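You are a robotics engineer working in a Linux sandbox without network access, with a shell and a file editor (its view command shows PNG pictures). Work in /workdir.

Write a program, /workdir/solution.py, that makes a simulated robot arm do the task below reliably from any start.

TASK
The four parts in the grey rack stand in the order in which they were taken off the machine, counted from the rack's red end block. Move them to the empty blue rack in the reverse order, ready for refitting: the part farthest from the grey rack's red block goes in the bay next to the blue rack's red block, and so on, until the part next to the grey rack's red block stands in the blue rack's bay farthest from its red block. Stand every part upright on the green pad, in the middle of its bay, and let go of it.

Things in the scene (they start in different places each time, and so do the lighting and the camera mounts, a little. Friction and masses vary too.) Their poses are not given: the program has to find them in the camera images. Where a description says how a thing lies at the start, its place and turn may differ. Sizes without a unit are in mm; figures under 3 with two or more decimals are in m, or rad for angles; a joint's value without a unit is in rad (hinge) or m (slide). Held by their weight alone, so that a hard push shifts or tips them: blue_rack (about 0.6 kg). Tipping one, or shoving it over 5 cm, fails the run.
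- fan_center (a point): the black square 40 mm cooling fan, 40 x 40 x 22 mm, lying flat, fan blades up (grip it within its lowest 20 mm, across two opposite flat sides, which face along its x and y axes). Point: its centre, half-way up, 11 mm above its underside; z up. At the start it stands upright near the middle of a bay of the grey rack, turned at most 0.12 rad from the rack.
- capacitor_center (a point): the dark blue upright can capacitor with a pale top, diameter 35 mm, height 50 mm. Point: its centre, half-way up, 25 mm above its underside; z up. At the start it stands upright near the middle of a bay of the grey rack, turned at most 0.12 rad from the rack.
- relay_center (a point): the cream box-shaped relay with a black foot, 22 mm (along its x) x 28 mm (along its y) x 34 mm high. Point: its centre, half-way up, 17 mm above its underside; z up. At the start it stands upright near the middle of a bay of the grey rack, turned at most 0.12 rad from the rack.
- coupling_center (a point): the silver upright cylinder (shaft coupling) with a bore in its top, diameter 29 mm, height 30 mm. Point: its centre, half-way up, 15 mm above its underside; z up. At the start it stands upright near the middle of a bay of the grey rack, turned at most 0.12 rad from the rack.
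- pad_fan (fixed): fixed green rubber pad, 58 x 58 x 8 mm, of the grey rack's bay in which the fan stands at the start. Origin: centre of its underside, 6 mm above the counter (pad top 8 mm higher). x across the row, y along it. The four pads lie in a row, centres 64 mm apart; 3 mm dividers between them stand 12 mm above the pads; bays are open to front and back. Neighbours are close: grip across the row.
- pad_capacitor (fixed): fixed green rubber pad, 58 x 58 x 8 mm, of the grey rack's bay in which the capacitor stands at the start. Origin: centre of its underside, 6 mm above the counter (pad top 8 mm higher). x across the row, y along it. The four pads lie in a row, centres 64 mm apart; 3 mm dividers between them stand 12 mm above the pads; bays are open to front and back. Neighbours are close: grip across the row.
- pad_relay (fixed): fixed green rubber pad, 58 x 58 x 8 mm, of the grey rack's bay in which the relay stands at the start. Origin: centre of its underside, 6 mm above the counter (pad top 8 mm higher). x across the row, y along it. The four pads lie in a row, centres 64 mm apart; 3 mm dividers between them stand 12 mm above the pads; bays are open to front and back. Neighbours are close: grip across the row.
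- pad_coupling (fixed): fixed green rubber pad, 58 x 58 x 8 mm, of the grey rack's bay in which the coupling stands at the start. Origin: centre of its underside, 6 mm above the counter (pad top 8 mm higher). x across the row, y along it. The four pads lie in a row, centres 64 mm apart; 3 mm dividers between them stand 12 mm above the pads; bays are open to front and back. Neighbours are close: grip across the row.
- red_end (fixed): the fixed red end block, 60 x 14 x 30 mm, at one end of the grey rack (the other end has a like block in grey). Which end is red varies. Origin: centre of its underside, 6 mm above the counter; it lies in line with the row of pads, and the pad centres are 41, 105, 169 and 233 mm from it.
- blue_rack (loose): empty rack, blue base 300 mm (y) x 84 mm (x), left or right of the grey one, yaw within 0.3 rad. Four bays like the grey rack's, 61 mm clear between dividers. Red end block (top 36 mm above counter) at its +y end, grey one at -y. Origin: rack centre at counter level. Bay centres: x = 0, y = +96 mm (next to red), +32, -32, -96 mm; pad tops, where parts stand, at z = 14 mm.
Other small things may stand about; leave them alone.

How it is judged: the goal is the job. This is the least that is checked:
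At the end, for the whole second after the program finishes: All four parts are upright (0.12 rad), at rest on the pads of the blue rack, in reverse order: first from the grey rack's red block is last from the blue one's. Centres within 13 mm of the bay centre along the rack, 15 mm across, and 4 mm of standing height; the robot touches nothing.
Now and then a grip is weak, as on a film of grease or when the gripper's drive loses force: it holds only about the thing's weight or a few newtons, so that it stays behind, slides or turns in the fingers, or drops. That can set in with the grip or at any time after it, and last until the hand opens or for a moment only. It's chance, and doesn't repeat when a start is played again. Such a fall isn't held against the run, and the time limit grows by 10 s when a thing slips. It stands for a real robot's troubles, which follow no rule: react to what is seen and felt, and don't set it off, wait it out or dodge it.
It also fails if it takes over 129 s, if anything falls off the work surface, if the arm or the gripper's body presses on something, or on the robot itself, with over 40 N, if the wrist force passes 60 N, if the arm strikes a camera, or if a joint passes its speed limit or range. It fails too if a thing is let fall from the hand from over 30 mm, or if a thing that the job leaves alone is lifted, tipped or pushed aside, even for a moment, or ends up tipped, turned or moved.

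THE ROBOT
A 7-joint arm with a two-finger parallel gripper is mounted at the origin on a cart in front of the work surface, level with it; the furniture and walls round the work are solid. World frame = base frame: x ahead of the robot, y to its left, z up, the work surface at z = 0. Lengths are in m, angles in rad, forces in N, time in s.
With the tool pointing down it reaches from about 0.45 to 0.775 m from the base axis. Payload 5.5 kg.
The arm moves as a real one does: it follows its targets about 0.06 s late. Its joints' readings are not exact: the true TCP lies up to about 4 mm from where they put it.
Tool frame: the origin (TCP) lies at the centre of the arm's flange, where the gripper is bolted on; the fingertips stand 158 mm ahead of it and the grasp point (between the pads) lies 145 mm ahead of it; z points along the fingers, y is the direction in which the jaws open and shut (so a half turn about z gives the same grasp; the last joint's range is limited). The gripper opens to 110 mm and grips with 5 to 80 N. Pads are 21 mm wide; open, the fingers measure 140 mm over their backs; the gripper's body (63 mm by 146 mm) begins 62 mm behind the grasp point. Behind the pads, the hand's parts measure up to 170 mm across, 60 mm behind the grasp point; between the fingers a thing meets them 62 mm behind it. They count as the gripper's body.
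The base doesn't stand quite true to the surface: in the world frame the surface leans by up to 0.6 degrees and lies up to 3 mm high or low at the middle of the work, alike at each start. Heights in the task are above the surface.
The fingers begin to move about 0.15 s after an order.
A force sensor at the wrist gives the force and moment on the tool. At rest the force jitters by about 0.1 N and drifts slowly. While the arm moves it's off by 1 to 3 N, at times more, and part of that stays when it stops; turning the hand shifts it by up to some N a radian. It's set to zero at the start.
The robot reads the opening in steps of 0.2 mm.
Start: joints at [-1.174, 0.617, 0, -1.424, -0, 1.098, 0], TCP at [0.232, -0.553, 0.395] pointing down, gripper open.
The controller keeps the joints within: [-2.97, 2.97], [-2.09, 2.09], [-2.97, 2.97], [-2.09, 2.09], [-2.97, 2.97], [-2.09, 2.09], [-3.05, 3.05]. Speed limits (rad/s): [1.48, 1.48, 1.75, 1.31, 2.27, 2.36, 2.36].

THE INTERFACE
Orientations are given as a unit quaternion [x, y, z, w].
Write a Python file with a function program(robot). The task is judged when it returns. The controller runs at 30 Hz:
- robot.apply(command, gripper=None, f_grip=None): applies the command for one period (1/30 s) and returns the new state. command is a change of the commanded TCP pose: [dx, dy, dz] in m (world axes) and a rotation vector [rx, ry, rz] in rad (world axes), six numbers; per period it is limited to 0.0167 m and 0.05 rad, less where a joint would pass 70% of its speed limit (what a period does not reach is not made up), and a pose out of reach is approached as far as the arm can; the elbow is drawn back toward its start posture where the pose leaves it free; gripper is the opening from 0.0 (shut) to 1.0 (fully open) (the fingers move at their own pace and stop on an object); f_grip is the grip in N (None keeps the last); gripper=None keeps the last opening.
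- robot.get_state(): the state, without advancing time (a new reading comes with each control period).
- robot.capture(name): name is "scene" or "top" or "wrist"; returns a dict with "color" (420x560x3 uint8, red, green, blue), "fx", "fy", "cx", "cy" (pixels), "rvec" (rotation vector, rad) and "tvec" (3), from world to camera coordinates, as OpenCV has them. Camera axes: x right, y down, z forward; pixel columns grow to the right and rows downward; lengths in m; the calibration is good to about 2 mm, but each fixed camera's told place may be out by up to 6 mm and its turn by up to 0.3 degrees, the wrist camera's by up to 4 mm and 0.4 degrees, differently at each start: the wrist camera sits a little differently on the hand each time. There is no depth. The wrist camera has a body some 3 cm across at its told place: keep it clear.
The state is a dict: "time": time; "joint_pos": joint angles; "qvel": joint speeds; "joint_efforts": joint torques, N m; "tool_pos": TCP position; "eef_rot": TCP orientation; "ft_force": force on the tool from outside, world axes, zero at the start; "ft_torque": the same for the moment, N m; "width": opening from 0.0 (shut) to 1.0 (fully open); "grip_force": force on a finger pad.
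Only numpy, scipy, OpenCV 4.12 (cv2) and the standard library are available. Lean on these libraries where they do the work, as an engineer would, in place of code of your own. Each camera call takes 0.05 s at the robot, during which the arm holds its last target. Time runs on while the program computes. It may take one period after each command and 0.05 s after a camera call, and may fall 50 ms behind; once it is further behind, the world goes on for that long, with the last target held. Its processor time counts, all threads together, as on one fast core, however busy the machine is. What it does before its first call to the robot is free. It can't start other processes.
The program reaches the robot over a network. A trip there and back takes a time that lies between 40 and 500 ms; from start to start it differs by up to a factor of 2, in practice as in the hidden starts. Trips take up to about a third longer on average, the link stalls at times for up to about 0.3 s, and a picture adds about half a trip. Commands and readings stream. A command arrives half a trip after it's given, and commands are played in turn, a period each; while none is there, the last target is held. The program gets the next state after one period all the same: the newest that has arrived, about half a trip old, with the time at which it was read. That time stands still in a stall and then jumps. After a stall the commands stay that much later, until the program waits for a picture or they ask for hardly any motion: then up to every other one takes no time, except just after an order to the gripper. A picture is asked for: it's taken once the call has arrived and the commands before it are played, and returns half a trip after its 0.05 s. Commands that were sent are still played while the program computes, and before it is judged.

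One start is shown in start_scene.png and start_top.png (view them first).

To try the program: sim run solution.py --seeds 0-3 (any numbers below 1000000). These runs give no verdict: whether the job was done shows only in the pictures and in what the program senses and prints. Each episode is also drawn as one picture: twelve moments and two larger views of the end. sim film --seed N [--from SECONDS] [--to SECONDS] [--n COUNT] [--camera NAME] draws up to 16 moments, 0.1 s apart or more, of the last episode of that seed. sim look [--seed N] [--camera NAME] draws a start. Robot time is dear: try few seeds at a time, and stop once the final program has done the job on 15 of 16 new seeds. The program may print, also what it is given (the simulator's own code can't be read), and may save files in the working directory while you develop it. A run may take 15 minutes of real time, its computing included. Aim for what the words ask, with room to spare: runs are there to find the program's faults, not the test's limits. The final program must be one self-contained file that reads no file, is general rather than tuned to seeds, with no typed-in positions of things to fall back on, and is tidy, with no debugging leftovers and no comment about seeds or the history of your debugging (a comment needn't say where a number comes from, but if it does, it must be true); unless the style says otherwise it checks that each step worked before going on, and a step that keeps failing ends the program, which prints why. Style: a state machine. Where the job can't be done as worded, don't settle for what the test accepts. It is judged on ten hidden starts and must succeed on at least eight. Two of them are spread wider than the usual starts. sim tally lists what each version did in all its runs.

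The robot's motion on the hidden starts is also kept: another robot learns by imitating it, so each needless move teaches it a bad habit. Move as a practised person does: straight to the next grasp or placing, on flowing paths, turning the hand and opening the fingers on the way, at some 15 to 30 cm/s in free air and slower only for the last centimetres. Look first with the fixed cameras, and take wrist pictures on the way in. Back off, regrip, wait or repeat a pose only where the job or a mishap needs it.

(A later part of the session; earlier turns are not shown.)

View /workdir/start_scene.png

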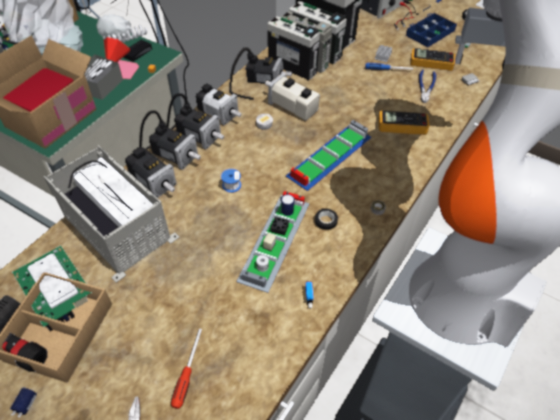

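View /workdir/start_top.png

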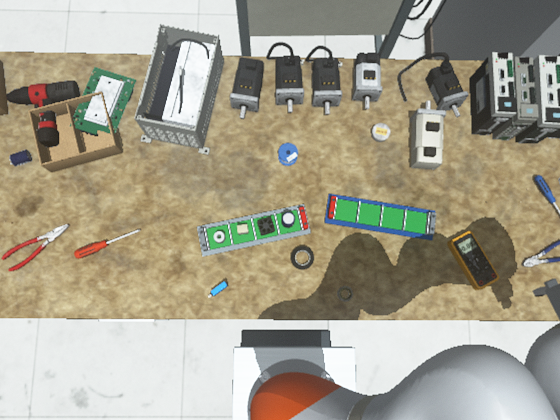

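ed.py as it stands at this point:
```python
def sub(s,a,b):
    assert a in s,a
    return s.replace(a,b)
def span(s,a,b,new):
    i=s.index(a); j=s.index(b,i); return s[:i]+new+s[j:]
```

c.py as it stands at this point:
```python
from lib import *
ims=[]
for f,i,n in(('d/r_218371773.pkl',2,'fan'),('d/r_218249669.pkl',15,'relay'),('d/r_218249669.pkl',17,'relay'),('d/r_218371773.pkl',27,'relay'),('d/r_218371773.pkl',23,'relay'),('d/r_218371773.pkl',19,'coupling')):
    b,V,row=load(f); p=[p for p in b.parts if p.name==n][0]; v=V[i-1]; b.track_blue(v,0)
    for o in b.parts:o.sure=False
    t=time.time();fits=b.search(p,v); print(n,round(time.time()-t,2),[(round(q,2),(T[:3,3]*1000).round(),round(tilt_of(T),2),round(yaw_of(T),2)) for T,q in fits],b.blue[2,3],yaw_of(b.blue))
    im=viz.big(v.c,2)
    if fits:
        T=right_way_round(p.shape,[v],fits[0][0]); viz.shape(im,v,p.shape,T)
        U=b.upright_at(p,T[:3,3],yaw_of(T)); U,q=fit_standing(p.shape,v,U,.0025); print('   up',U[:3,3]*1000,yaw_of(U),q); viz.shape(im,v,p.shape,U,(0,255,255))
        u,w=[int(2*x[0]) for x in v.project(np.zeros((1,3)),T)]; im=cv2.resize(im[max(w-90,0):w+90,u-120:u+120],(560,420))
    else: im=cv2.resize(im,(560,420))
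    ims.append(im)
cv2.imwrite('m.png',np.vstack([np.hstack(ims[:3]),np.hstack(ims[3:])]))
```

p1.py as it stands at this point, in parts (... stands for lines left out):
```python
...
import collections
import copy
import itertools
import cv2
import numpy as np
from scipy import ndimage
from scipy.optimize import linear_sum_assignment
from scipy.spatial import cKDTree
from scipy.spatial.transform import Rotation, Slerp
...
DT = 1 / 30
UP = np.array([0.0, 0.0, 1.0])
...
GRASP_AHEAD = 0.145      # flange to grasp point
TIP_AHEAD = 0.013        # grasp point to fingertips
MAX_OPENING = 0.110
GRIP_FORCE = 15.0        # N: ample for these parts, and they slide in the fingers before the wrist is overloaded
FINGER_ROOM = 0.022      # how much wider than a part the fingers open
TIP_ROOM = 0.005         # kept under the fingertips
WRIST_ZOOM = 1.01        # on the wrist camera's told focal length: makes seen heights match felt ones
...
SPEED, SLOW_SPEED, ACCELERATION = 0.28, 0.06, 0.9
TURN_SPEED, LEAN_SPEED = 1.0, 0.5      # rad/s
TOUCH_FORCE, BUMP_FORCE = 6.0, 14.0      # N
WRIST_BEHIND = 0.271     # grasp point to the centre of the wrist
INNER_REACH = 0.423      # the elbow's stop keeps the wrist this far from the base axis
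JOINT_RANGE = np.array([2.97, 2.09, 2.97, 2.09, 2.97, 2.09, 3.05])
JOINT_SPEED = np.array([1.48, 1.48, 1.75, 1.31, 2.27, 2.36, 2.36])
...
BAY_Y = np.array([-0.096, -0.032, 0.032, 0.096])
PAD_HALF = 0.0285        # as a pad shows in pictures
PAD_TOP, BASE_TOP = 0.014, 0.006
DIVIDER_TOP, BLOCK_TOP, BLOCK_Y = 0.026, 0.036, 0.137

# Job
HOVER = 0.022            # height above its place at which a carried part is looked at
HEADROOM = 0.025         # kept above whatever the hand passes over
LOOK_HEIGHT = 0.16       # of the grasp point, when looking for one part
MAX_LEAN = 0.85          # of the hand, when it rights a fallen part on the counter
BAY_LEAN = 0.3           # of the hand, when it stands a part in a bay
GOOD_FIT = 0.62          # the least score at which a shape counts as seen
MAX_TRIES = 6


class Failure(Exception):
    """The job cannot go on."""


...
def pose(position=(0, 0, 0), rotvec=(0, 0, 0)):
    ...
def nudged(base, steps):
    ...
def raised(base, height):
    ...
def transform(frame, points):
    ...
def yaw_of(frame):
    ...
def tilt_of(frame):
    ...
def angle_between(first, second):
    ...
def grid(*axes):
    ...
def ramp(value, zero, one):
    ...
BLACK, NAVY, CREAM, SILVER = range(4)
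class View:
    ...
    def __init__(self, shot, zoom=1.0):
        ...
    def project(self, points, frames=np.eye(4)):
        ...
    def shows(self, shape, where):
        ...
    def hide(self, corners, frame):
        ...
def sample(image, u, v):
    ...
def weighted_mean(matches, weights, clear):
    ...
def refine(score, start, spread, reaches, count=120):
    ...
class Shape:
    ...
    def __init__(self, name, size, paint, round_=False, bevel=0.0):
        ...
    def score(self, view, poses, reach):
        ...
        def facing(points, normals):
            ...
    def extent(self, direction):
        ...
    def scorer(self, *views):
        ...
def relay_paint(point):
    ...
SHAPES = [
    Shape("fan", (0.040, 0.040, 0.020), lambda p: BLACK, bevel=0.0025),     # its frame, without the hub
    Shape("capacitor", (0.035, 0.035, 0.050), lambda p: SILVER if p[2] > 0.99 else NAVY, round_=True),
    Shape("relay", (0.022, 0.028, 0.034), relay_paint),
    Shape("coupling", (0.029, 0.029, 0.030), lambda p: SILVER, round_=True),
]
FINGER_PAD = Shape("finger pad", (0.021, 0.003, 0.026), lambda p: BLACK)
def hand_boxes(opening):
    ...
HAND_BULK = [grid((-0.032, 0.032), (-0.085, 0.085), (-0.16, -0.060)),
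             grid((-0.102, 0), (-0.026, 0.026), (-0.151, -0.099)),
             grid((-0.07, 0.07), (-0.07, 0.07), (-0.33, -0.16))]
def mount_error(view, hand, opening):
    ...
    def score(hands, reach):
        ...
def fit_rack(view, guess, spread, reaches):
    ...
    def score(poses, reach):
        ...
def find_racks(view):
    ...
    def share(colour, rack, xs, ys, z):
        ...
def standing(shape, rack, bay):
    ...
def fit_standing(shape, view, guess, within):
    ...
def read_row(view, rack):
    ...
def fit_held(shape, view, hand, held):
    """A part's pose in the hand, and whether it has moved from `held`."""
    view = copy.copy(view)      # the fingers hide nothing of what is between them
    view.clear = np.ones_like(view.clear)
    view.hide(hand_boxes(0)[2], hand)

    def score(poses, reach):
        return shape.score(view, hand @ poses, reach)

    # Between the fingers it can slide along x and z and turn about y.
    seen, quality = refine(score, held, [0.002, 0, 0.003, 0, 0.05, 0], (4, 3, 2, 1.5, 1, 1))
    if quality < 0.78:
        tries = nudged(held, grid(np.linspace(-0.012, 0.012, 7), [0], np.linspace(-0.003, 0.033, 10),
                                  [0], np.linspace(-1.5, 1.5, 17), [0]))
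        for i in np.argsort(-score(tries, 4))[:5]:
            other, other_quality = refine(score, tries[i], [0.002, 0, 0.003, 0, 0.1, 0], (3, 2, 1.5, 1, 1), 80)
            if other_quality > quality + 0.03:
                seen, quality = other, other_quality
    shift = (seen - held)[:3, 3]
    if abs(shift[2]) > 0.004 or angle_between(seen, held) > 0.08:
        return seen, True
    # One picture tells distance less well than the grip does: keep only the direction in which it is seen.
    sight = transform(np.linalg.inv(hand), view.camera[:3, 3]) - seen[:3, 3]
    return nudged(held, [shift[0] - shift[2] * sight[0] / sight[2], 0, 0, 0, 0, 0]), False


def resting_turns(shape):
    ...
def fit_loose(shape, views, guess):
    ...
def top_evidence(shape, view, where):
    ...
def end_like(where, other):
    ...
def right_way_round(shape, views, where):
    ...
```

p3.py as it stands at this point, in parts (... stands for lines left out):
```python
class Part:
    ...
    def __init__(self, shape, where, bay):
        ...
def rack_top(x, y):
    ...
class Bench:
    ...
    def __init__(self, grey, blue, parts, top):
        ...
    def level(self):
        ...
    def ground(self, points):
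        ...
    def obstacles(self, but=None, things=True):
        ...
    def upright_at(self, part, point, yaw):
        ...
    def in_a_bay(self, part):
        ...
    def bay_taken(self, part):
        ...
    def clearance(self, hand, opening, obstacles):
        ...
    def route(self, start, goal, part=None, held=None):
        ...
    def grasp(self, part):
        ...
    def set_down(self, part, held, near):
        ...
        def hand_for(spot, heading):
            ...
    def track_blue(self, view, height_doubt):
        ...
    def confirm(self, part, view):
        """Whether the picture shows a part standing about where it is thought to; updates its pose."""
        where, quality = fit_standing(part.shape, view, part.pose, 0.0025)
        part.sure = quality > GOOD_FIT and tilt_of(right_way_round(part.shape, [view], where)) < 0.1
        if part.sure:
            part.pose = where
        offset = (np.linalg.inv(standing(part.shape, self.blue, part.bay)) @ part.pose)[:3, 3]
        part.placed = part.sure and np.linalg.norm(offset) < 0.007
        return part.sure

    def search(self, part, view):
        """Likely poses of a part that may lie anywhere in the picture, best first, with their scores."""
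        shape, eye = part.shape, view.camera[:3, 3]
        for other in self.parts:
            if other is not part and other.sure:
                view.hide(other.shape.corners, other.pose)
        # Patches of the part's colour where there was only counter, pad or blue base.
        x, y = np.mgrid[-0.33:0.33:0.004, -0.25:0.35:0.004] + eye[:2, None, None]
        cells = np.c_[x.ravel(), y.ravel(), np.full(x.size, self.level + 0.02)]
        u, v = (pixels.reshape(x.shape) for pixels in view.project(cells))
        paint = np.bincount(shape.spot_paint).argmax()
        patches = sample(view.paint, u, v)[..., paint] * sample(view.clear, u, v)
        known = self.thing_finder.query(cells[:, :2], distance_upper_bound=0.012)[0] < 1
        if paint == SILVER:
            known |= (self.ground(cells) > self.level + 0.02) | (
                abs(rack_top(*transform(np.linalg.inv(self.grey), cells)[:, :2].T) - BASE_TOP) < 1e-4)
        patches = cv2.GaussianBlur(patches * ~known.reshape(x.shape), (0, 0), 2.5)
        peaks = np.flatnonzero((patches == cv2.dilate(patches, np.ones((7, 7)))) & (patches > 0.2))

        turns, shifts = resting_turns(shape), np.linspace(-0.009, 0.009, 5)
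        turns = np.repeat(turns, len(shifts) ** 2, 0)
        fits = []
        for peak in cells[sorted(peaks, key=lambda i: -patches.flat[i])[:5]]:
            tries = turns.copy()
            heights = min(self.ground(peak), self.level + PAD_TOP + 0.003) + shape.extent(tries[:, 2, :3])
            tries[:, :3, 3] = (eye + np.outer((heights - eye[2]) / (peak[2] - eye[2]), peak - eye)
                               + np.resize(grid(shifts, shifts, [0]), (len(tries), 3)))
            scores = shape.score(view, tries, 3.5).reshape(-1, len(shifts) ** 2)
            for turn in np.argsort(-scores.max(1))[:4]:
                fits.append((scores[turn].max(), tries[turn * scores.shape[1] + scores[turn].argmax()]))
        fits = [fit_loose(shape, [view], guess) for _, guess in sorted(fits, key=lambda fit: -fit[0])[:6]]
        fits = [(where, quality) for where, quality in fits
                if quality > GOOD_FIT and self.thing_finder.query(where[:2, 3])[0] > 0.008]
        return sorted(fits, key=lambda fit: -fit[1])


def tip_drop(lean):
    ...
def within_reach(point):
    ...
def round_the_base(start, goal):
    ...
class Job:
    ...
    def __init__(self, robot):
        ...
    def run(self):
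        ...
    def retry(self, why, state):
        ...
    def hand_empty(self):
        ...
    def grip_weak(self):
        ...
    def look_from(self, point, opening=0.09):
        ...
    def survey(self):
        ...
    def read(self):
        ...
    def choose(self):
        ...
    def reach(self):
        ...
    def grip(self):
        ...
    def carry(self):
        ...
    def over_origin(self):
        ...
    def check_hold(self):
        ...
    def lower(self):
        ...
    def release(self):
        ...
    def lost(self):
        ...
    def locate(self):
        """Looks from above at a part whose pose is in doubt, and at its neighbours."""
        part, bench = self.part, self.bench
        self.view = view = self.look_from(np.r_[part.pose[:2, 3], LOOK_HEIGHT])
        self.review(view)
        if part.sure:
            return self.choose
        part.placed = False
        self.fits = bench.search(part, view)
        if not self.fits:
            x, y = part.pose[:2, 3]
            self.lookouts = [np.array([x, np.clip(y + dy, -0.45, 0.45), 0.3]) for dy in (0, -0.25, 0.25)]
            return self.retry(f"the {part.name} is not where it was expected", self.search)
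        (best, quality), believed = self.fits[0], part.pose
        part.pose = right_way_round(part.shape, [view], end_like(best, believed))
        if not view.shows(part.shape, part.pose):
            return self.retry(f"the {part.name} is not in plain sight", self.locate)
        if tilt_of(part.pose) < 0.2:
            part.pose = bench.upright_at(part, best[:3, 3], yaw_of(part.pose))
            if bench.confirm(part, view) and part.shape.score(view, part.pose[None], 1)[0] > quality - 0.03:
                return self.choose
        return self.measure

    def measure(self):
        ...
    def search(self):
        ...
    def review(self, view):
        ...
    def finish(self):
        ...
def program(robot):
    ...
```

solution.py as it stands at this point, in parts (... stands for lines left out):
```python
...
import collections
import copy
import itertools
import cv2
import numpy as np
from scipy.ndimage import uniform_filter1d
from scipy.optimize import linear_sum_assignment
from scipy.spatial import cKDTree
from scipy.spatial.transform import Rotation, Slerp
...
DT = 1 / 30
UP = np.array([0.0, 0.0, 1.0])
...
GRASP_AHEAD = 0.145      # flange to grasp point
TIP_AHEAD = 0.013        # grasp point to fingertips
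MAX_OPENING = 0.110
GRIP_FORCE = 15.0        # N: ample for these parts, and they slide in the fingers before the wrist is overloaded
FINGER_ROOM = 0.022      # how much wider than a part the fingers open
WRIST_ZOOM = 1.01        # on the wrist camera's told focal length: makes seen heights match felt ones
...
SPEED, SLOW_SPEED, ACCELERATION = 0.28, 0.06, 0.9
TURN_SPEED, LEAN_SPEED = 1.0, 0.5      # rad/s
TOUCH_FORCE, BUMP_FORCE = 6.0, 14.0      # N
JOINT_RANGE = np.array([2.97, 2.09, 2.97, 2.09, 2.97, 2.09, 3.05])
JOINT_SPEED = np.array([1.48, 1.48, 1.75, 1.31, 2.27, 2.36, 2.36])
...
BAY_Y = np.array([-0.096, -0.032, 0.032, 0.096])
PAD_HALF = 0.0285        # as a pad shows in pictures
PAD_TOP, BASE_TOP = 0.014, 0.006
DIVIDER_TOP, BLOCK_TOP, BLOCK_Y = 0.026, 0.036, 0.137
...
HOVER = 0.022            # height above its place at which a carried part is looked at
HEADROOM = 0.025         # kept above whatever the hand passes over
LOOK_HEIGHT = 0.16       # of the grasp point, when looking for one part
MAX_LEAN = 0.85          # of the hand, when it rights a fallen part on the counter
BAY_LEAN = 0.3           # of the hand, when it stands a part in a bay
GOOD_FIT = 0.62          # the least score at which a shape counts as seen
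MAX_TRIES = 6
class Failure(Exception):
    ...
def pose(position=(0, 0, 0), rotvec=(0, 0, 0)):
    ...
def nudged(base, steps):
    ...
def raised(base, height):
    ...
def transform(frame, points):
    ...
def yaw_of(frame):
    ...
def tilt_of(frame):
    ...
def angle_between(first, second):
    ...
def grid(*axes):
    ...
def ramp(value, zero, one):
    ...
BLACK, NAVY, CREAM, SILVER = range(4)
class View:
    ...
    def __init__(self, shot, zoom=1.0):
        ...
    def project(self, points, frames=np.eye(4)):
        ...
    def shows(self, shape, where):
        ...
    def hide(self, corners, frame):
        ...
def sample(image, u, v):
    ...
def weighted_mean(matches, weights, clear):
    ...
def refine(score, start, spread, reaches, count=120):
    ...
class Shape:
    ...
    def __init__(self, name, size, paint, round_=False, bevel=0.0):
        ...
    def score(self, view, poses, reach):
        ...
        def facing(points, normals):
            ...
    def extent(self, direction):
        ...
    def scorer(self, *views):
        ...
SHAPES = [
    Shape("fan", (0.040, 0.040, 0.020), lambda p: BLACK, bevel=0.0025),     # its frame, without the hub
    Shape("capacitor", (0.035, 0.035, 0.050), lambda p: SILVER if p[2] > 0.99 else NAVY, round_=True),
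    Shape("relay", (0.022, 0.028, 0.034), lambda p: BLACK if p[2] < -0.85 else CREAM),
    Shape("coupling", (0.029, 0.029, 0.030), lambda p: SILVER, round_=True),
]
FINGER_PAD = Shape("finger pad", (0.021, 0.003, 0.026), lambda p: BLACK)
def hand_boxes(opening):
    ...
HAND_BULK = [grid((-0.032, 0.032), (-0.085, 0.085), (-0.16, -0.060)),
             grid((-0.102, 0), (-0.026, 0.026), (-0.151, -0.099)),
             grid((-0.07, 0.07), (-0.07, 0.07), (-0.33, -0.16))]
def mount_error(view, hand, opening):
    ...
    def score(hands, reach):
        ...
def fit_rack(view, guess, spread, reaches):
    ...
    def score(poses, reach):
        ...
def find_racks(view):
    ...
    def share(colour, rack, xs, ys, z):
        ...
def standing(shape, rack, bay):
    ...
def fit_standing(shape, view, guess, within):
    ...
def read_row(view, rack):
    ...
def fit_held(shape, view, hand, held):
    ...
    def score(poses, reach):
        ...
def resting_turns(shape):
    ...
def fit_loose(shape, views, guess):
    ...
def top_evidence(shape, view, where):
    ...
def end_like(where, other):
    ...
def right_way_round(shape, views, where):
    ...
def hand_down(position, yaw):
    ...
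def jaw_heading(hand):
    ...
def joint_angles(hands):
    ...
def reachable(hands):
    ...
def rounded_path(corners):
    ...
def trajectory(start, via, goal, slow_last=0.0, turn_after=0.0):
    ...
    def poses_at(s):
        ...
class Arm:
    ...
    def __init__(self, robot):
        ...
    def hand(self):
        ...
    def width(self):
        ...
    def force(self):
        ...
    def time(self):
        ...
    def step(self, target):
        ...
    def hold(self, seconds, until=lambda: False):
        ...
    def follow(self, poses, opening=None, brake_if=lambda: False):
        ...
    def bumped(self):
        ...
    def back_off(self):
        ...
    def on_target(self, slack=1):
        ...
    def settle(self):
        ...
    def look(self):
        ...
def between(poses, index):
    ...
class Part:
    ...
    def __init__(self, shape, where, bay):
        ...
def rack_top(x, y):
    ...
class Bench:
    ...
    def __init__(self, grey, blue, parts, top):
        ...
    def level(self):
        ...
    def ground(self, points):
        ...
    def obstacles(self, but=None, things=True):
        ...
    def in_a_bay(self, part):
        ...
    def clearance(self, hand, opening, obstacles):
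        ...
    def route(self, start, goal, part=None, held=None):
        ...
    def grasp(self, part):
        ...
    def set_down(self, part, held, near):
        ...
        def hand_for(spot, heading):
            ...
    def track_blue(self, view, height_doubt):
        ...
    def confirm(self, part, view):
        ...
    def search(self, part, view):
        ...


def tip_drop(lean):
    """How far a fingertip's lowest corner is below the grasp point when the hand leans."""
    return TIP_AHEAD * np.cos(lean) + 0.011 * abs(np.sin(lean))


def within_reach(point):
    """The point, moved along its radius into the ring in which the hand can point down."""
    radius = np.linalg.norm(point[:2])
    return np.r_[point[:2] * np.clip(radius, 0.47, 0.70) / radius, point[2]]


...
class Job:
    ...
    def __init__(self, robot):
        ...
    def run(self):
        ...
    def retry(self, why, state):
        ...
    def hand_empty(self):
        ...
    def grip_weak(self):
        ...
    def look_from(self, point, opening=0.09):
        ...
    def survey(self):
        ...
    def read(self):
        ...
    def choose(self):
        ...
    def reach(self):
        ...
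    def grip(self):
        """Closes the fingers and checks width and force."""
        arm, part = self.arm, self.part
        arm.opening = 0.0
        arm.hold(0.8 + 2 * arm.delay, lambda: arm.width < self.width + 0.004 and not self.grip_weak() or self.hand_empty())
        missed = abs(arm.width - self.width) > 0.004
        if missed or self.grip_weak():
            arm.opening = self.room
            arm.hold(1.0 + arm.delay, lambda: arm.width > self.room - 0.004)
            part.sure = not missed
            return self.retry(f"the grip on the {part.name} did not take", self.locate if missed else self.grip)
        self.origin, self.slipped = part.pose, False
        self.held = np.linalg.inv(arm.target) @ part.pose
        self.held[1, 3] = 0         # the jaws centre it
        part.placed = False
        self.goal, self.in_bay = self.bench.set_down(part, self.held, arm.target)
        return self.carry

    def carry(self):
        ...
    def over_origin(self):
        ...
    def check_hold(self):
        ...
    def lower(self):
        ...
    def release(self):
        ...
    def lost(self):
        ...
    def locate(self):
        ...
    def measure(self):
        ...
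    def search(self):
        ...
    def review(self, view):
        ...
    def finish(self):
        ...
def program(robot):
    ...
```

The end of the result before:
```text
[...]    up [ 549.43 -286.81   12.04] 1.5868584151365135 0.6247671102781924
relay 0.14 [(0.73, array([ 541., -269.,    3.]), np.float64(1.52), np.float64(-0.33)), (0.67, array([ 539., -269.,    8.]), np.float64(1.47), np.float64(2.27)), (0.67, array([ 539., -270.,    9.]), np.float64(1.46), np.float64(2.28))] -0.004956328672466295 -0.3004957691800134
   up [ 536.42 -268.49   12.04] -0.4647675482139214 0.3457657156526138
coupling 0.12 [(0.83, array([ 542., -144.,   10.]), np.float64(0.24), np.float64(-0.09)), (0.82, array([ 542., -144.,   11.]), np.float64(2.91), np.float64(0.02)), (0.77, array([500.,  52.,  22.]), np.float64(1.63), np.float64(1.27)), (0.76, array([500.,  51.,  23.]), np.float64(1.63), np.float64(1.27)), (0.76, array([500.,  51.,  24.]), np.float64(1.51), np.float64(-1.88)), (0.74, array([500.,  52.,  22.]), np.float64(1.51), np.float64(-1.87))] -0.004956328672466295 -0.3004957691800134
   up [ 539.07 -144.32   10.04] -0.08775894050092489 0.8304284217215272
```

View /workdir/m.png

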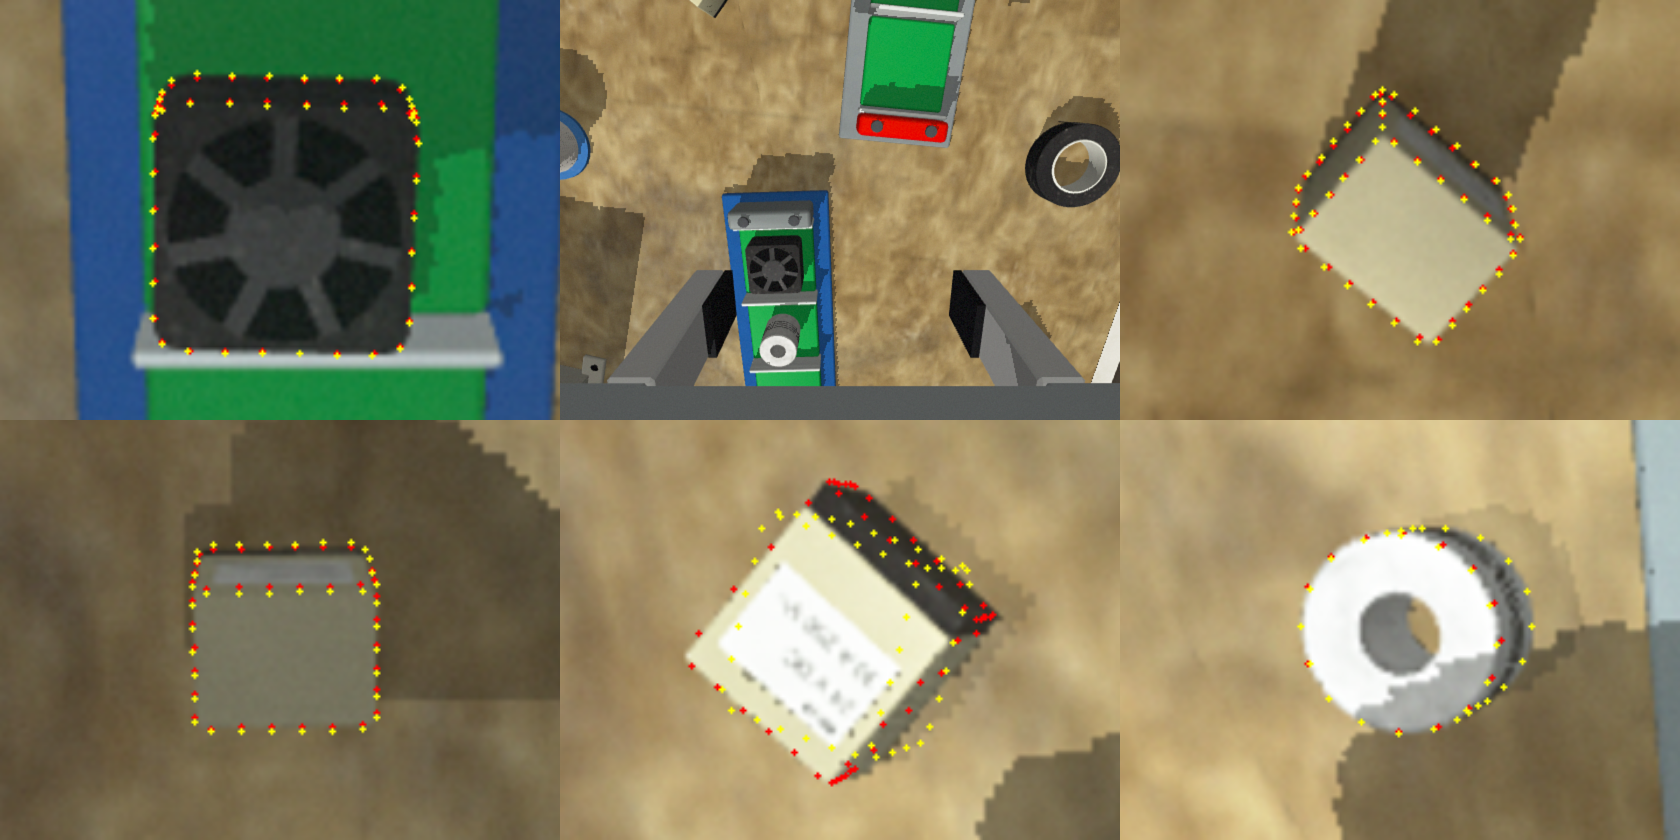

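```bash
cd /workdir; python3 - <<'E'
from ed import *
s=open('p1.py').read()
s=sub(s,"GOOD_FIT = 0.62          # the least score at which a shape counts as seen\n","GOOD_FIT = 0.6           # the least score at which a shape counts as seen\nCLEAR_FIT = 0.78         # a score that leaves no need to try other poses\n")
s=sub(s,"if quality < 0.78:","if quality < CLEAR_FIT:")
open('p1.py','w').write(s)
s=open('p3.py').read()
s=span(s,"        fits = [(where, quality) for where","        return sorted(fits","        fits = [(where, quality) for where, quality in fits if quality > GOOD_FIT and self.can_lie(shape, where)]\n")
s=sub(s,"    def search(self, part, view):",'''    def can_lie(self, shape, where):
        """Whether a pose is possible: not inside a rack, not in the air, not where another thing stands."""
        core = transform(where, shape.corners / 2)
        return ((core[:, 2] > self.ground(core) - 0.004).all() and where[2, 3] < self.level + 0.075
                and self.thing_finder.query(where[:2, 3])[0] > 0.008)

    def search(self, part, view):''')
s=span(s,"        if part.sure:\n            return self.choose\n        part.placed = False","        if not self.fits:",'''        if part.sure and part.shape.score(view, part.pose[None], 1)[0] > CLEAR_FIT:
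            return self.choose
        self.fits = bench.search(part, view)
        if part.sure and not self.fits:
            return self.choose
        part.sure = part.placed = False
''')
open('p3.py','w').write(s)
E
python3 c.py | cut -c1-250; grep -n "Bench.search\|def search" p3.py; sed -n '/def grasp/,/^def tip_drop/p' p3.py
```

```text
fan 0.23 [(0.91, array([517., 102.,  18.]), np.float64(3.09), np.float64(2.82)), (0.91, array([517., 102.,  18.]), np.float64(3.09), np.float64(1.25)), (0.9, array([517., 101.,  18.]), np.float64(0.07), np.float64(2.81)), (0.9, array([517., 101.,  18
   up [516.77 101.17  19.04] 2.8172091520406273 0.9006758763879095
relay 0.01 [] -0.004781449738198585 0.11934393408739644
relay 0.18 [(0.81, array([578., -62.,   8.]), np.float64(0.03), np.float64(0.97)), (0.8, array([578., -62.,   8.]), np.float64(0.03), np.float64(0.96)), (0.69, array([577., -60.,   1.]), np.float64(1.41), np.float64(-2.19)), (0.66, array([577., -60.,
   up [577.62 -63.45  12.22] 0.9635802946824903 0.7595215027921998
relay 0.24 [(0.66, array([ 549., -287.,   11.]), np.float64(0.04), np.float64(1.59)), (0.66, array([ 549., -286.,   11.]), np.float64(0.04), np.float64(1.6)), (0.63, array([ 549., -286.,   11.]), np.float64(0.07), np.float64(1.59))] -0.00495632867246
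   up [ 549.43 -286.81   12.04] 1.5868584151365135 0.6247671102781924
relay 0.21 [(0.73, array([ 541., -269.,    3.]), np.float64(1.52), np.float64(-0.33)), (0.67, array([ 539., -269.,    8.]), np.float64(1.47), np.float64(2.27)), (0.67, array([ 539., -270.,    9.]), np.float64(1.46), np.float64(2.28)), (0.61, array([ 
   up [ 536.42 -268.49   12.04] -0.4647675482139214 0.3457657156526138
coupling 0.12 [(0.83, array([ 542., -144.,   10.]), np.float64(0.24), np.float64(-0.09)), (0.82, array([ 542., -144.,   11.]), np.float64(2.91), np.float64(0.02))] -0.004956328672466295 -0.3004957691800134
   up [ 539.07 -144.32   10.04] -0.08775894050092489 0.8304284217215272
218:    def search(self, part, view):
532:    def search(self):
    def grasp(self, part):
        """The best hand pose to take a part with, the part's width in the jaws, and how far to open them.

        A standing part is taken from above, across the row. A fallen one is taken with the hand
        leaning towards its top, so that leaning the other way stands it up.
        """
        shape, axes, centre, top = part.shape, part.pose[:3, :3], part.pose[:3, 3], part.pose[:3, 2]
        usual = yaw_of(min(self.grey, self.blue, key=lambda rack: np.linalg.norm(rack[:3, 3] - centre)))
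        if not shape.round:
            jaws = list(axes.T)
        elif abs(top[2]) > 0.99:
            jaws = [np.array([np.cos(a), np.sin(a), 0]) for a in usual + np.linspace(0, np.pi, 12, endpoint=False)]
        else:
            jaws = [np.cross(top, UP) / np.linalg.norm(np.cross(top, UP)), top]
        options = []
        leans = np.linspace(-0.8, 0.8, 9)
        floor = centre[2] - shape.extent(axes[2])
        for jaw in [side * jaw for jaw in jaws for side in (1, -1) if abs(jaw[2]) < 0.6]:
            ahead = np.cross(UP, jaw) / np.hypot(*jaw[:2])
            hands = pose(rotvec=np.outer(leans, (0, 1, 0)))
            hands[:, :3, :3] = np.c_[ahead, jaw, np.cross(ahead, jaw)] @ hands[:, :3, :3]
            skews = np.arccos(np.clip(-hands[:, :3, 2] @ top, -1, 1))       # the hand's lean once the part stands
            # The fingertips must clear the ground both where the part is stood up and here.
            shifts = np.maximum(0.003, tip_drop(skews) + TIP_ROOM + 0.002 * skews - shape.size[2] / 2) * (skews < MAX_LEAN)
            hands[:, :3, 3] = centre + np.outer(shifts, top)
            hands[:, 2, 3] = np.maximum(hands[:, 2, 3], floor + tip_drop(leans) + TIP_ROOM + 0.002 * abs(leans))
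            costs = (0.6 * abs(leans) + skews + 2 * (skews > MAX_LEAN) + (skews > MAX_LEAN + np.pi / 2)
                     + 0.3 * abs(jaw_heading(hands[0]) - usual))
            width = 2 * shape.extent(jaw @ axes)
            options += [(cost + 60 * lift, hand, lift, width)
                        for cost, hand in zip(costs, hands) for lift in (0, 0.004, 0.008)]
        obstacles = self.obstacles(part, things=not self.in_a_bay(part))
        options.sort(key=lambda option: option[0])
        for room, least in ((FINGER_ROOM, 0.0025), (FINGER_ROOM / 2, 0.001)):
            for _, hand, lift, width in options:
                hand = raised(hand, lift)
                actual = leaned_in(hand)
                if (self.clearance(actual, width + room, obstacles) > least and angle_between(actual, hand) < BAY_LEAN
                        and reachable([actual, raised(actual, 0.08)])):
                    return hand, width, width + room
        raise Failure(f"there is no room to grip the {part.name} where it lies")

    def set_down(self, part, held, near):
        """The hand pose that sets a held part down, and whether that is in its bay.

        If the part cannot be stood in its bay from this grip, it goes on the free spot of the counter
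        closest to `near`, as nearly upright as the hand can turn it, to be taken again from there.
        """
        shape, back = part.shape, -held[2, :3]      # back: towards the wrist, in the part's frame
        ups = [UP, -UP]
        if shape.round:
            ups.append(np.r_[back[:2], 0] / (np.linalg.norm(back[:2]) + 1e-9))
        else:
            ups += [*np.eye(3)[:2], *-np.eye(3)[:2]]
        up = max(ups, key=lambda u: (u @ back > np.cos(MAX_LEAN + 0.1), u[2], u @ back))
        lean = pose(rotvec=Rotation.align_vectors([-UP], [held[:3, :3] @ up])[0].as_rotvec())
        opening = 2 * shape.extent(held[1, :3]) + FINGER_ROOM

        def hand_for(spot, heading):
            goal = leaned_in(hand_down(spot, heading) @ lean)
            axes = (goal @ held)[:3, :3]
            centre = spot + shape.extent(up) * axes @ up
            centre[2] = spot[2] + shape.extent(axes[2])
            goal[:3, 3] = centre - goal[:3, :3] @ held[:3, 3]
            return goal

        if up[2] == 1 and back[2] > np.cos(BAY_LEAN) and not self.bay_taken(part):
            pad = transform(self.blue, (0, BAY_Y[part.bay], PAD_TOP))
            goal = hand_for(pad, yaw_of(self.blue))
            if self.clearance(goal, opening, self.obstacles(part, things=False)) > -0.002:
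                return goal, True
        # A part left lying is laid along y, with room for the hand to lean over either of its ends.
        obstacles = self.obstacles(part)
        spots = grid(np.arange(0.40, 0.70, 0.015), np.arange(-0.42, 0.42, 0.015), [0])
        spots = spots[np.linalg.norm(spots, axis=1) > INNER_REACH + 0.02]
        spots = spots[cKDTree(obstacles[:, :2]).query(spots[:, :2])[0] > 0.055]
        spots[:, 2] = self.ground(spots)
        for spot in sorted(spots, key=lambda spot: np.linalg.norm(spot - near[:3, 3])):
            goal = hand_for(spot, np.pi / 2 if abs(held[1, 2]) > 0.7 else 0.0)
            needed = [goal] + [hand_down(spot + 0.022 * UP, 0) @ pose(rotvec=(0, angle, 0))
                               for angle in ((0,) if up[2] == 1 else (-0.8, 0, 0.8))]
            if reachable(needed) and all(self.clearance(h, opening, obstacles[obstacles[:, 2] > spot[2] + 0.003]) > 0
                                         for h in needed):
                return goal, False
        raise Failure(f"there is no free spot to set the {part.name} down on")

    def track_blue(self, view, height_doubt):
        """Measures the loose blue rack afresh; the parts placed in it move with it."""
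        reaches = (8, 6, 4, 3, 2, 1.5, 1, 1, 1)
        blue, quality = fit_rack(view, self.blue, [0.003, 0.003, height_doubt, 0, 0, 0.006], reaches)
        if 0 < quality < 0.55:      # it may have been pushed
            pushed, better = fit_rack(view, self.blue, [0.01, 0.01, 0, 0, 0, 0.03], (16, 12) + reaches)
            if better > quality + 0.1:
                blue, quality = pushed, better
        if quality > 0.45:
            for part in self.parts:
                if part.placed:
                    part.pose = blue @ np.linalg.inv(self.blue) @ part.pose
            self.blue = blue

    def confirm(self, part, view):
        """Whether the picture shows a part standing about where it is thought to; updates its pose."""
        where, quality = fit_standing(part.shape, view, part.pose, 0.0025)
        part.sure = quality > GOOD_FIT and tilt_of(right_way_round(part.shape, [view], where)) < 0.1
        if part.sure:
            part.pose = where
        offset = (np.linalg.inv(standing(part.shape, self.blue, part.bay)) @ part.pose)[:3, 3]
        part.placed = part.sure and np.linalg.norm(offset) < 0.007
        return part.sure

    def can_lie(self, shape, where):
        """Whether a pose is possible: not inside a rack, not in the air, not where another thing stands."""
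        core = transform(where, shape.corners / 2)
        return ((core[:, 2] > self.ground(core) - 0.004).all() and where[2, 3] < self.level + 0.075
                and self.thing_finder.query(where[:2, 3])[0] > 0.008)

    def search(self, part, view):
        """Likely poses of a part that may lie anywhere in the picture, best first, with their scores."""
        shape, eye = part.shape, view.camera[:3, 3]
        for other in self.parts:
            if other is not part and other.sure:
                view.hide(other.shape.corners, other.pose)
        # Patches of the part's colour where there was only counter, pad or blue base.
        x, y = np.mgrid[-0.33:0.33:0.004, -0.25:0.35:0.004] + eye[:2, None, None]
        cells = np.c_[x.ravel(), y.ravel(), np.full(x.size, self.level + 0.02)]
        u, v = (pixels.reshape(x.shape) for pixels in view.project(cells))
        paint = np.bincount(shape.spot_paint).argmax()
        patches = sample(view.paint, u, v)[..., paint] * sample(view.clear, u, v)
        known = self.thing_finder.query(cells[:, :2], distance_upper_bound=0.012)[0] < 1
        if paint == SILVER:
            known |= (self.ground(cells) > self.level + 0.02) | (
                abs(rack_top(*transform(np.linalg.inv(self.grey), cells)[:, :2].T) - BASE_TOP) < 1e-4)
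        patches = cv2.GaussianBlur(patches * ~known.reshape(x.shape), (0, 0), 2.5)
        peaks = np.flatnonzero((patches == cv2.dilate(patches, np.ones((7, 7)))) & (patches > 0.2))

        turns, shifts = resting_turns(shape), np.linspace(-0.009, 0.009, 5)
        turns = np.repeat(turns, len(shifts) ** 2, 0)
        fits = []
        for peak in cells[sorted(peaks, key=lambda i: -patches.flat[i])[:5]]:
            tries = turns.copy()
            heights = min(self.ground(peak), self.level + PAD_TOP + 0.003) + shape.extent(tries[:, 2, :3])
            tries[:, :3, 3] = (eye + np.outer((heights - eye[2]) / (peak[2] - eye[2]), peak - eye)
                               + np.resize(grid(shifts, shifts, [0]), (len(tries), 3)))
            scores = shape.score(view, tries, 3.5).reshape(-1, len(shifts) ** 2)
            for turn in np.argsort(-scores.max(1))[:4]:
                fits.append((scores[turn].max(), tries[turn * scores.shape[1] + scores[turn].argmax()]))
        fits = [fit_loose(shape, [view], guess) for _, guess in sorted(fits, key=lambda fit: -fit[0])[:6]]
        fits = [(where, quality) for where, quality in fits if quality > GOOD_FIT and self.can_lie(shape, where)]
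        return sorted(fits, key=lambda fit: -fit[1])


def tip_drop(lean):
```

```bash
cd /workdir; python3 - <<'E'
from ed import *
s=open('p3.py').read()
s=sub(s,'''            shifts = np.maximum(0.003, tip_drop(skews) + TIP_ROOM + 0.002 * skews - shape.size[2] / 2) * (skews < MAX_LEAN)
''','''            shifts = np.maximum(0.003, least_height(skews) - shape.size[2] / 2) * (skews < MAX_LEAN)
''')
s=sub(s,"floor + tip_drop(leans) + TIP_ROOM + 0.002 * abs(leans))","floor + least_height(leans))")
s=span(s,"def tip_drop(","def within_reach",'''def least_height(lean):
    """How high the grasp point must stay for the fingertips of a leaning hand to clear the ground."""
    return TIP_AHEAD * np.cos(lean) + 0.014 * abs(np.sin(lean)) + TIP_ROOM


''')
s=sub(s,"        self.goal, self.in_bay = self.bench.set_down(part, self.held, arm.target)\n","        self.goal, self.in_bay = self.bench.set_down(part, self.held, arm.target)\n")
open('p3.py','w').write(s)
E
cat p1.py p2.py p3.py > solution.py; awk 'length>120{print FNR}' solution.py; python3 -m pyflakes solution.py 2>&1 | head; sim run solution.py --seeds 200-207
```

```text
seed 200: ran (32.65 s, 0.45 s of it while the program computed)
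  peaks (forces smoothed over 0.04 s; joint_speed as a share of its limit): {'wrist_N': 30.91, 'joint_speed': 0.38}
  printed:
    from the grey rack's red block: coupling, capacitor, relay, fan
    8.9 s: the fan stands in its bay
    14.7 s: the relay stands in its bay
    21.6 s: the capacitor stands in its bay
    29.9 s: the coupling stands in its bay
    31.3 s: done
seed 201: ran (32.91 s, 0.67 s of it while the program computed)
  peaks (forces smoothed over 0.04 s; joint_speed as a share of its limit): {'wrist_N': 29.53, 'joint_speed': 0.4}
  printed:
    from the grey rack's red block: coupling, relay, fan, capacitor
    9.4 s: the capacitor stands in its bay
    15.2 s: the fan stands in its bay
    22.6 s: the relay stands in its bay
    30.4 s: the coupling stands in its bay
    31.6 s: done
seed 202: ran (32.57 s, 0.47 s of it while the program computed)
  peaks (forces smoothed over 0.04 s; joint_speed as a share of its limit): {'wrist_N': 30.22, 'joint_speed': 0.47}
  printed:
    from the grey rack's red block: fan, relay, coupling, capacitor
    9.6 s: the fan stands in its bay
    16.4 s: the relay stands in its bay
    21.9 s: the coupling has moved in the fingers
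    23.7 s: the coupling stands in its bay
    30.1 s: the capacitor stands in its bay
    31.2 s: done
seed 203: ran (33.8 s, 1.25 s of it while the program computed)
  peaks (forces smoothed over 0.04 s; joint_speed as a share of its limit): {'wrist_N': 31.03, 'joint_speed': 0.42}
  printed:
    from the grey rack's red block: coupling, fan, capacitor, relay
    9.1 s: the relay stands in its bay
    15.6 s: the capacitor stands in its bay
    22.9 s: the fan stands in its bay
    31.2 s: the coupling stands in its bay
    32.4 s: done
seed 204: ran (32.18 s, 0.22 s of it while the program computed)
  peaks (forces smoothed over 0.04 s; joint_speed as a share of its limit): {'wrist_N': 27.7, 'joint_speed': 0.52}
  printed:
    from the grey rack's red block: fan, coupling, relay, capacitor
    9.0 s: the capacitor stands in its bay
    15.0 s: the relay stands in its bay
    21.9 s: the coupling stands in its bay
    29.7 s: the fan stands in its bay
    30.9 s: done
seed 205: ran (32.87 s, 0.47 s of it while the program computed)
  peaks (forces smoothed over 0.04 s; joint_speed as a share of its limit): {'wrist_N': 33.47, 'joint_speed': 0.47}
  printed:
    from the grey rack's red block: capacitor, fan, coupling, relay
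    8.9 s: the relay stands in its bay
    14.7 s: the coupling stands in its bay
    22.0 s: the fan stands in its bay
    30.4 s: the capacitor stands in its bay
    31.5 s: done
seed 206: ran (32.26 s, 0.86 s of it while the program computed)
  peaks (forces smoothed over 0.04 s; joint_speed as a share of its limit): {'wrist_N': 25.07, 'joint_speed': 0.48}
  printed:
    from the grey rack's red block: relay, coupling, fan, capacitor
    8.9 s: the capacitor stands in its bay
    14.9 s: the fan stands in its bay
    21.8 s: the coupling stands in its bay
    29.8 s: the relay stands in its bay
    30.9 s: done
seed 207: ran (33.69 s, 0.38 s of it while the program computed)
  peaks (forces smoothed over 0.04 s; joint_speed as a share of its limit): {'wrist_N': 30.29, 'joint_speed': 0.4}
  printed:
    from the grey rack's red block: coupling, relay, capacitor, fan
    10.1 s: the coupling stands in its bay
    17.5 s: the relay stands in its bay
    24.2 s: the capacitor stands in its bay
    31.1 s: the fan stands in its bay
    32.4 s: done
seed 200 drawn, picture: /workdir/pics/film_75_200.png
seed 201 drawn, picture: /workdir/pics/film_75_201.png
seed 202 drawn, picture: /workdir/pics/film_75_202.png
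seed 203 drawn, picture: /workdir/pics/film_75_203.png
seed 204 drawn, picture: /workdir/pics/film_75_204.png
seed 205 drawn, picture: /workdir/pics/film_75_205.png
seed 206 drawn, picture: /workdir/pics/film_75_206.png
seed 207 drawn, picture: /workdir/pics/film_75_207.png
8 run
```

View /workdir/pics/film_75_202.png

```bash
cd /workdir; sim run solution.py --seeds 208-215
```

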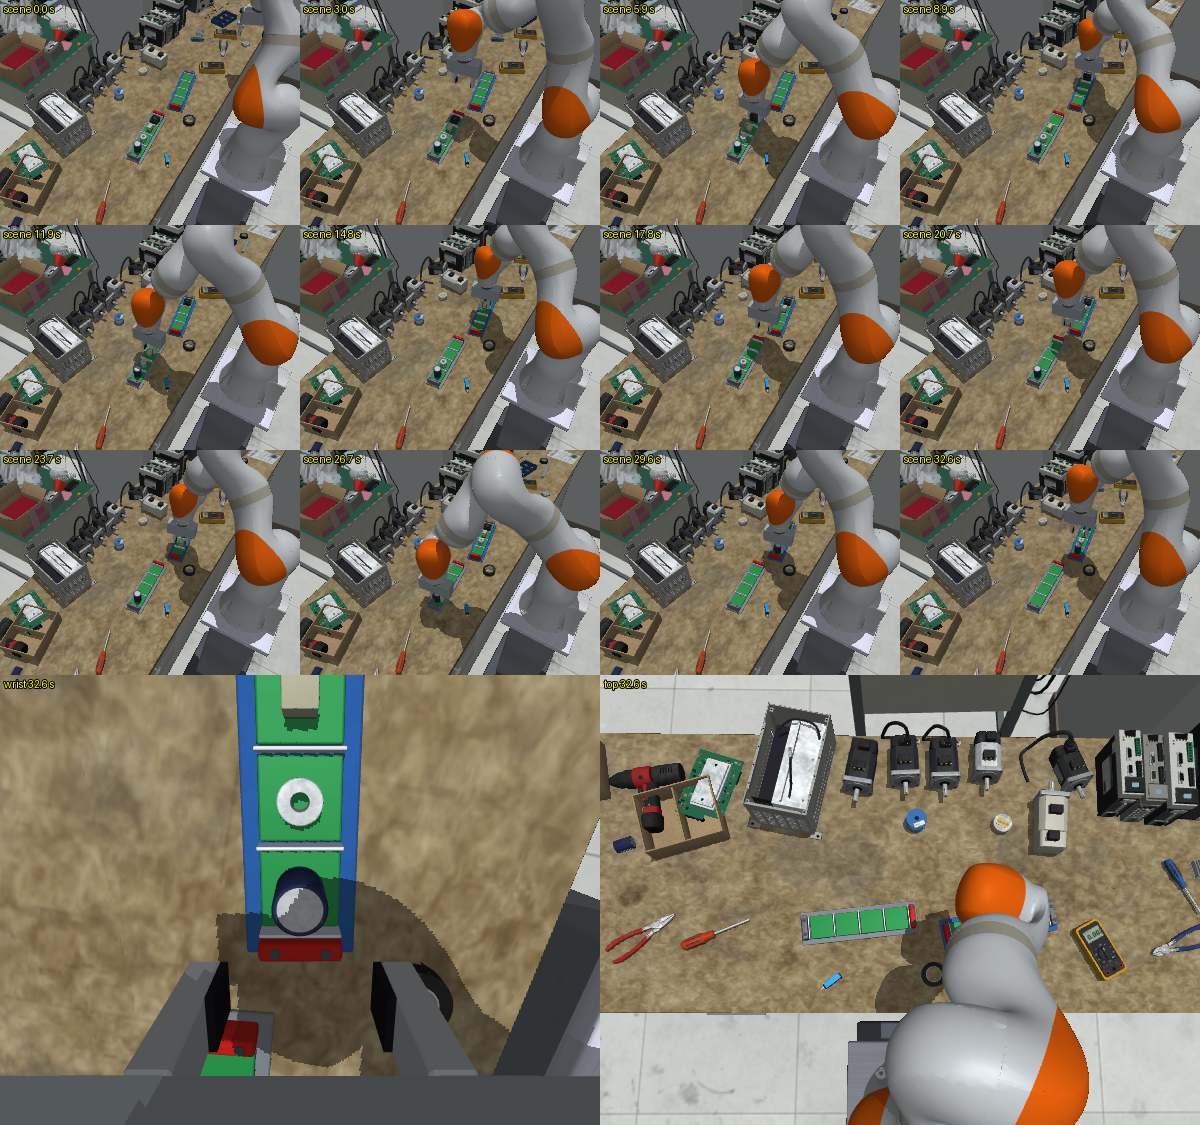

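```text
seed 208: ran (38.03 s, 0.44 s of it while the program computed)
  peaks (forces smoothed over 0.04 s; joint_speed as a share of its limit): {'wrist_N': 56.22, 'joint_speed': 0.41}
  printed:
    from the grey rack's red block: relay, fan, coupling, capacitor
    9.8 s: the relay stands in its bay
    17.2 s: the fan stands in its bay
    20.7 s: the grip on the coupling went weak
    27.9 s: the coupling stands in its bay
    35.4 s: the capacitor stands in its bay
    36.7 s: done
seed 209: ran (32.22 s, 0.6 s of it while the program computed)
  peaks (forces smoothed over 0.04 s; joint_speed as a share of its limit): {'wrist_N': 29.65, 'joint_speed': 0.51}
  printed:
    from the grey rack's red block: capacitor, fan, relay, coupling
    9.0 s: the coupling stands in its bay
    16.1 s: the relay stands in its bay
    22.9 s: the fan stands in its bay
    29.8 s: the capacitor stands in its bay
    30.9 s: done
seed 210: ran (31.47 s, 0.25 s of it while the program computed)
  peaks (forces smoothed over 0.04 s; joint_speed as a share of its limit): {'wrist_N': 25.43, 'joint_speed': 0.42}
  printed:
    from the grey rack's red block: fan, relay, capacitor, coupling
    8.3 s: the coupling stands in its bay
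    15.1 s: the capacitor stands in its bay
    22.1 s: the relay stands in its bay
    28.9 s: the fan stands in its bay
    30.1 s: done
seed 211: ran (31.75 s, 0.39 s of it while the program computed)
  peaks (forces smoothed over 0.04 s; joint_speed as a share of its limit): {'wrist_N': 27.69, 'joint_speed': 0.43}
  printed:
    from the grey rack's red block: fan, relay, capacitor, coupling
    9.7 s: the fan stands in its bay
    16.3 s: the relay stands in its bay
    22.7 s: the capacitor stands in its bay
    29.3 s: the coupling stands in its bay
    30.4 s: done
seed 212: ran (33.55 s, 0.31 s of it while the program computed)
  peaks (forces smoothed over 0.04 s; joint_speed as a share of its limit): {'wrist_N': 28.73, 'joint_speed': 0.44}
  printed:
    from the grey rack's red block: coupling, fan, relay, capacitor
    7.1 s: the coupling stands in its bay
    12.8 s: the fan stands in its bay
    19.4 s: the relay stands in its bay
    23.2 s: the capacitor has moved in the fingers
    23.2 s: the grip on the capacitor went weak
    31.1 s: the capacitor stands in its bay
    32.2 s: done
seed 213: ran (30.78 s, 0.4 s of it while the program computed)
  peaks (forces smoothed over 0.04 s; joint_speed as a share of its limit): {'wrist_N': 25.51, 'joint_speed': 0.41}
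  printed:
    from the grey rack's red block: coupling, relay, capacitor, fan
    7.8 s: the coupling stands in its bay
    13.6 s: the relay stands in its bay
    20.6 s: the capacitor stands in its bay
    28.2 s: the fan stands in its bay
    29.4 s: done
seed 214: ran (31.57 s, 0.62 s of it while the program computed)
  peaks (forces smoothed over 0.04 s; joint_speed as a share of its limit): {'wrist_N': 26.4, 'joint_speed': 0.43}
  printed:
    from the grey rack's red block: capacitor, fan, coupling, relay
    8.7 s: the relay stands in its bay
    14.4 s: the coupling stands in its bay
    21.3 s: the fan stands in its bay
    29.1 s: the capacitor stands in its bay
    30.2 s: done
seed 215: ran (32.67 s, 0.79 s of it while the program computed)
  peaks (forces smoothed over 0.04 s; joint_speed as a share of its limit): {'wrist_N': 33.25, 'joint_speed': 0.43}
  printed:
    from the grey rack's red block: capacitor, relay, fan, coupling
    8.7 s: the coupling stands in its bay
    14.9 s: the fan stands in its bay
    21.7 s: the relay stands in its bay
    28.0 s: the capacitor has moved in the fingers
    30.0 s: the capacitor stands in its bay
    31.3 s: done
seed 208 drawn, picture: /workdir/pics/film_83_208.png
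seed 209 drawn, picture: /workdir/pics/film_83_209.png
seed 210 drawn, picture: /workdir/pics/film_83_210.png
seed 211 drawn, picture: /workdir/pics/film_83_211.png
seed 212 drawn, picture: /workdir/pics/film_83_212.png
seed 213 drawn, picture: /workdir/pics/film_83_213.png
seed 214 drawn, picture: /workdir/pics/film_83_214.png
seed 215 drawn, picture: /workdir/pics/film_83_215.png
8 run
```

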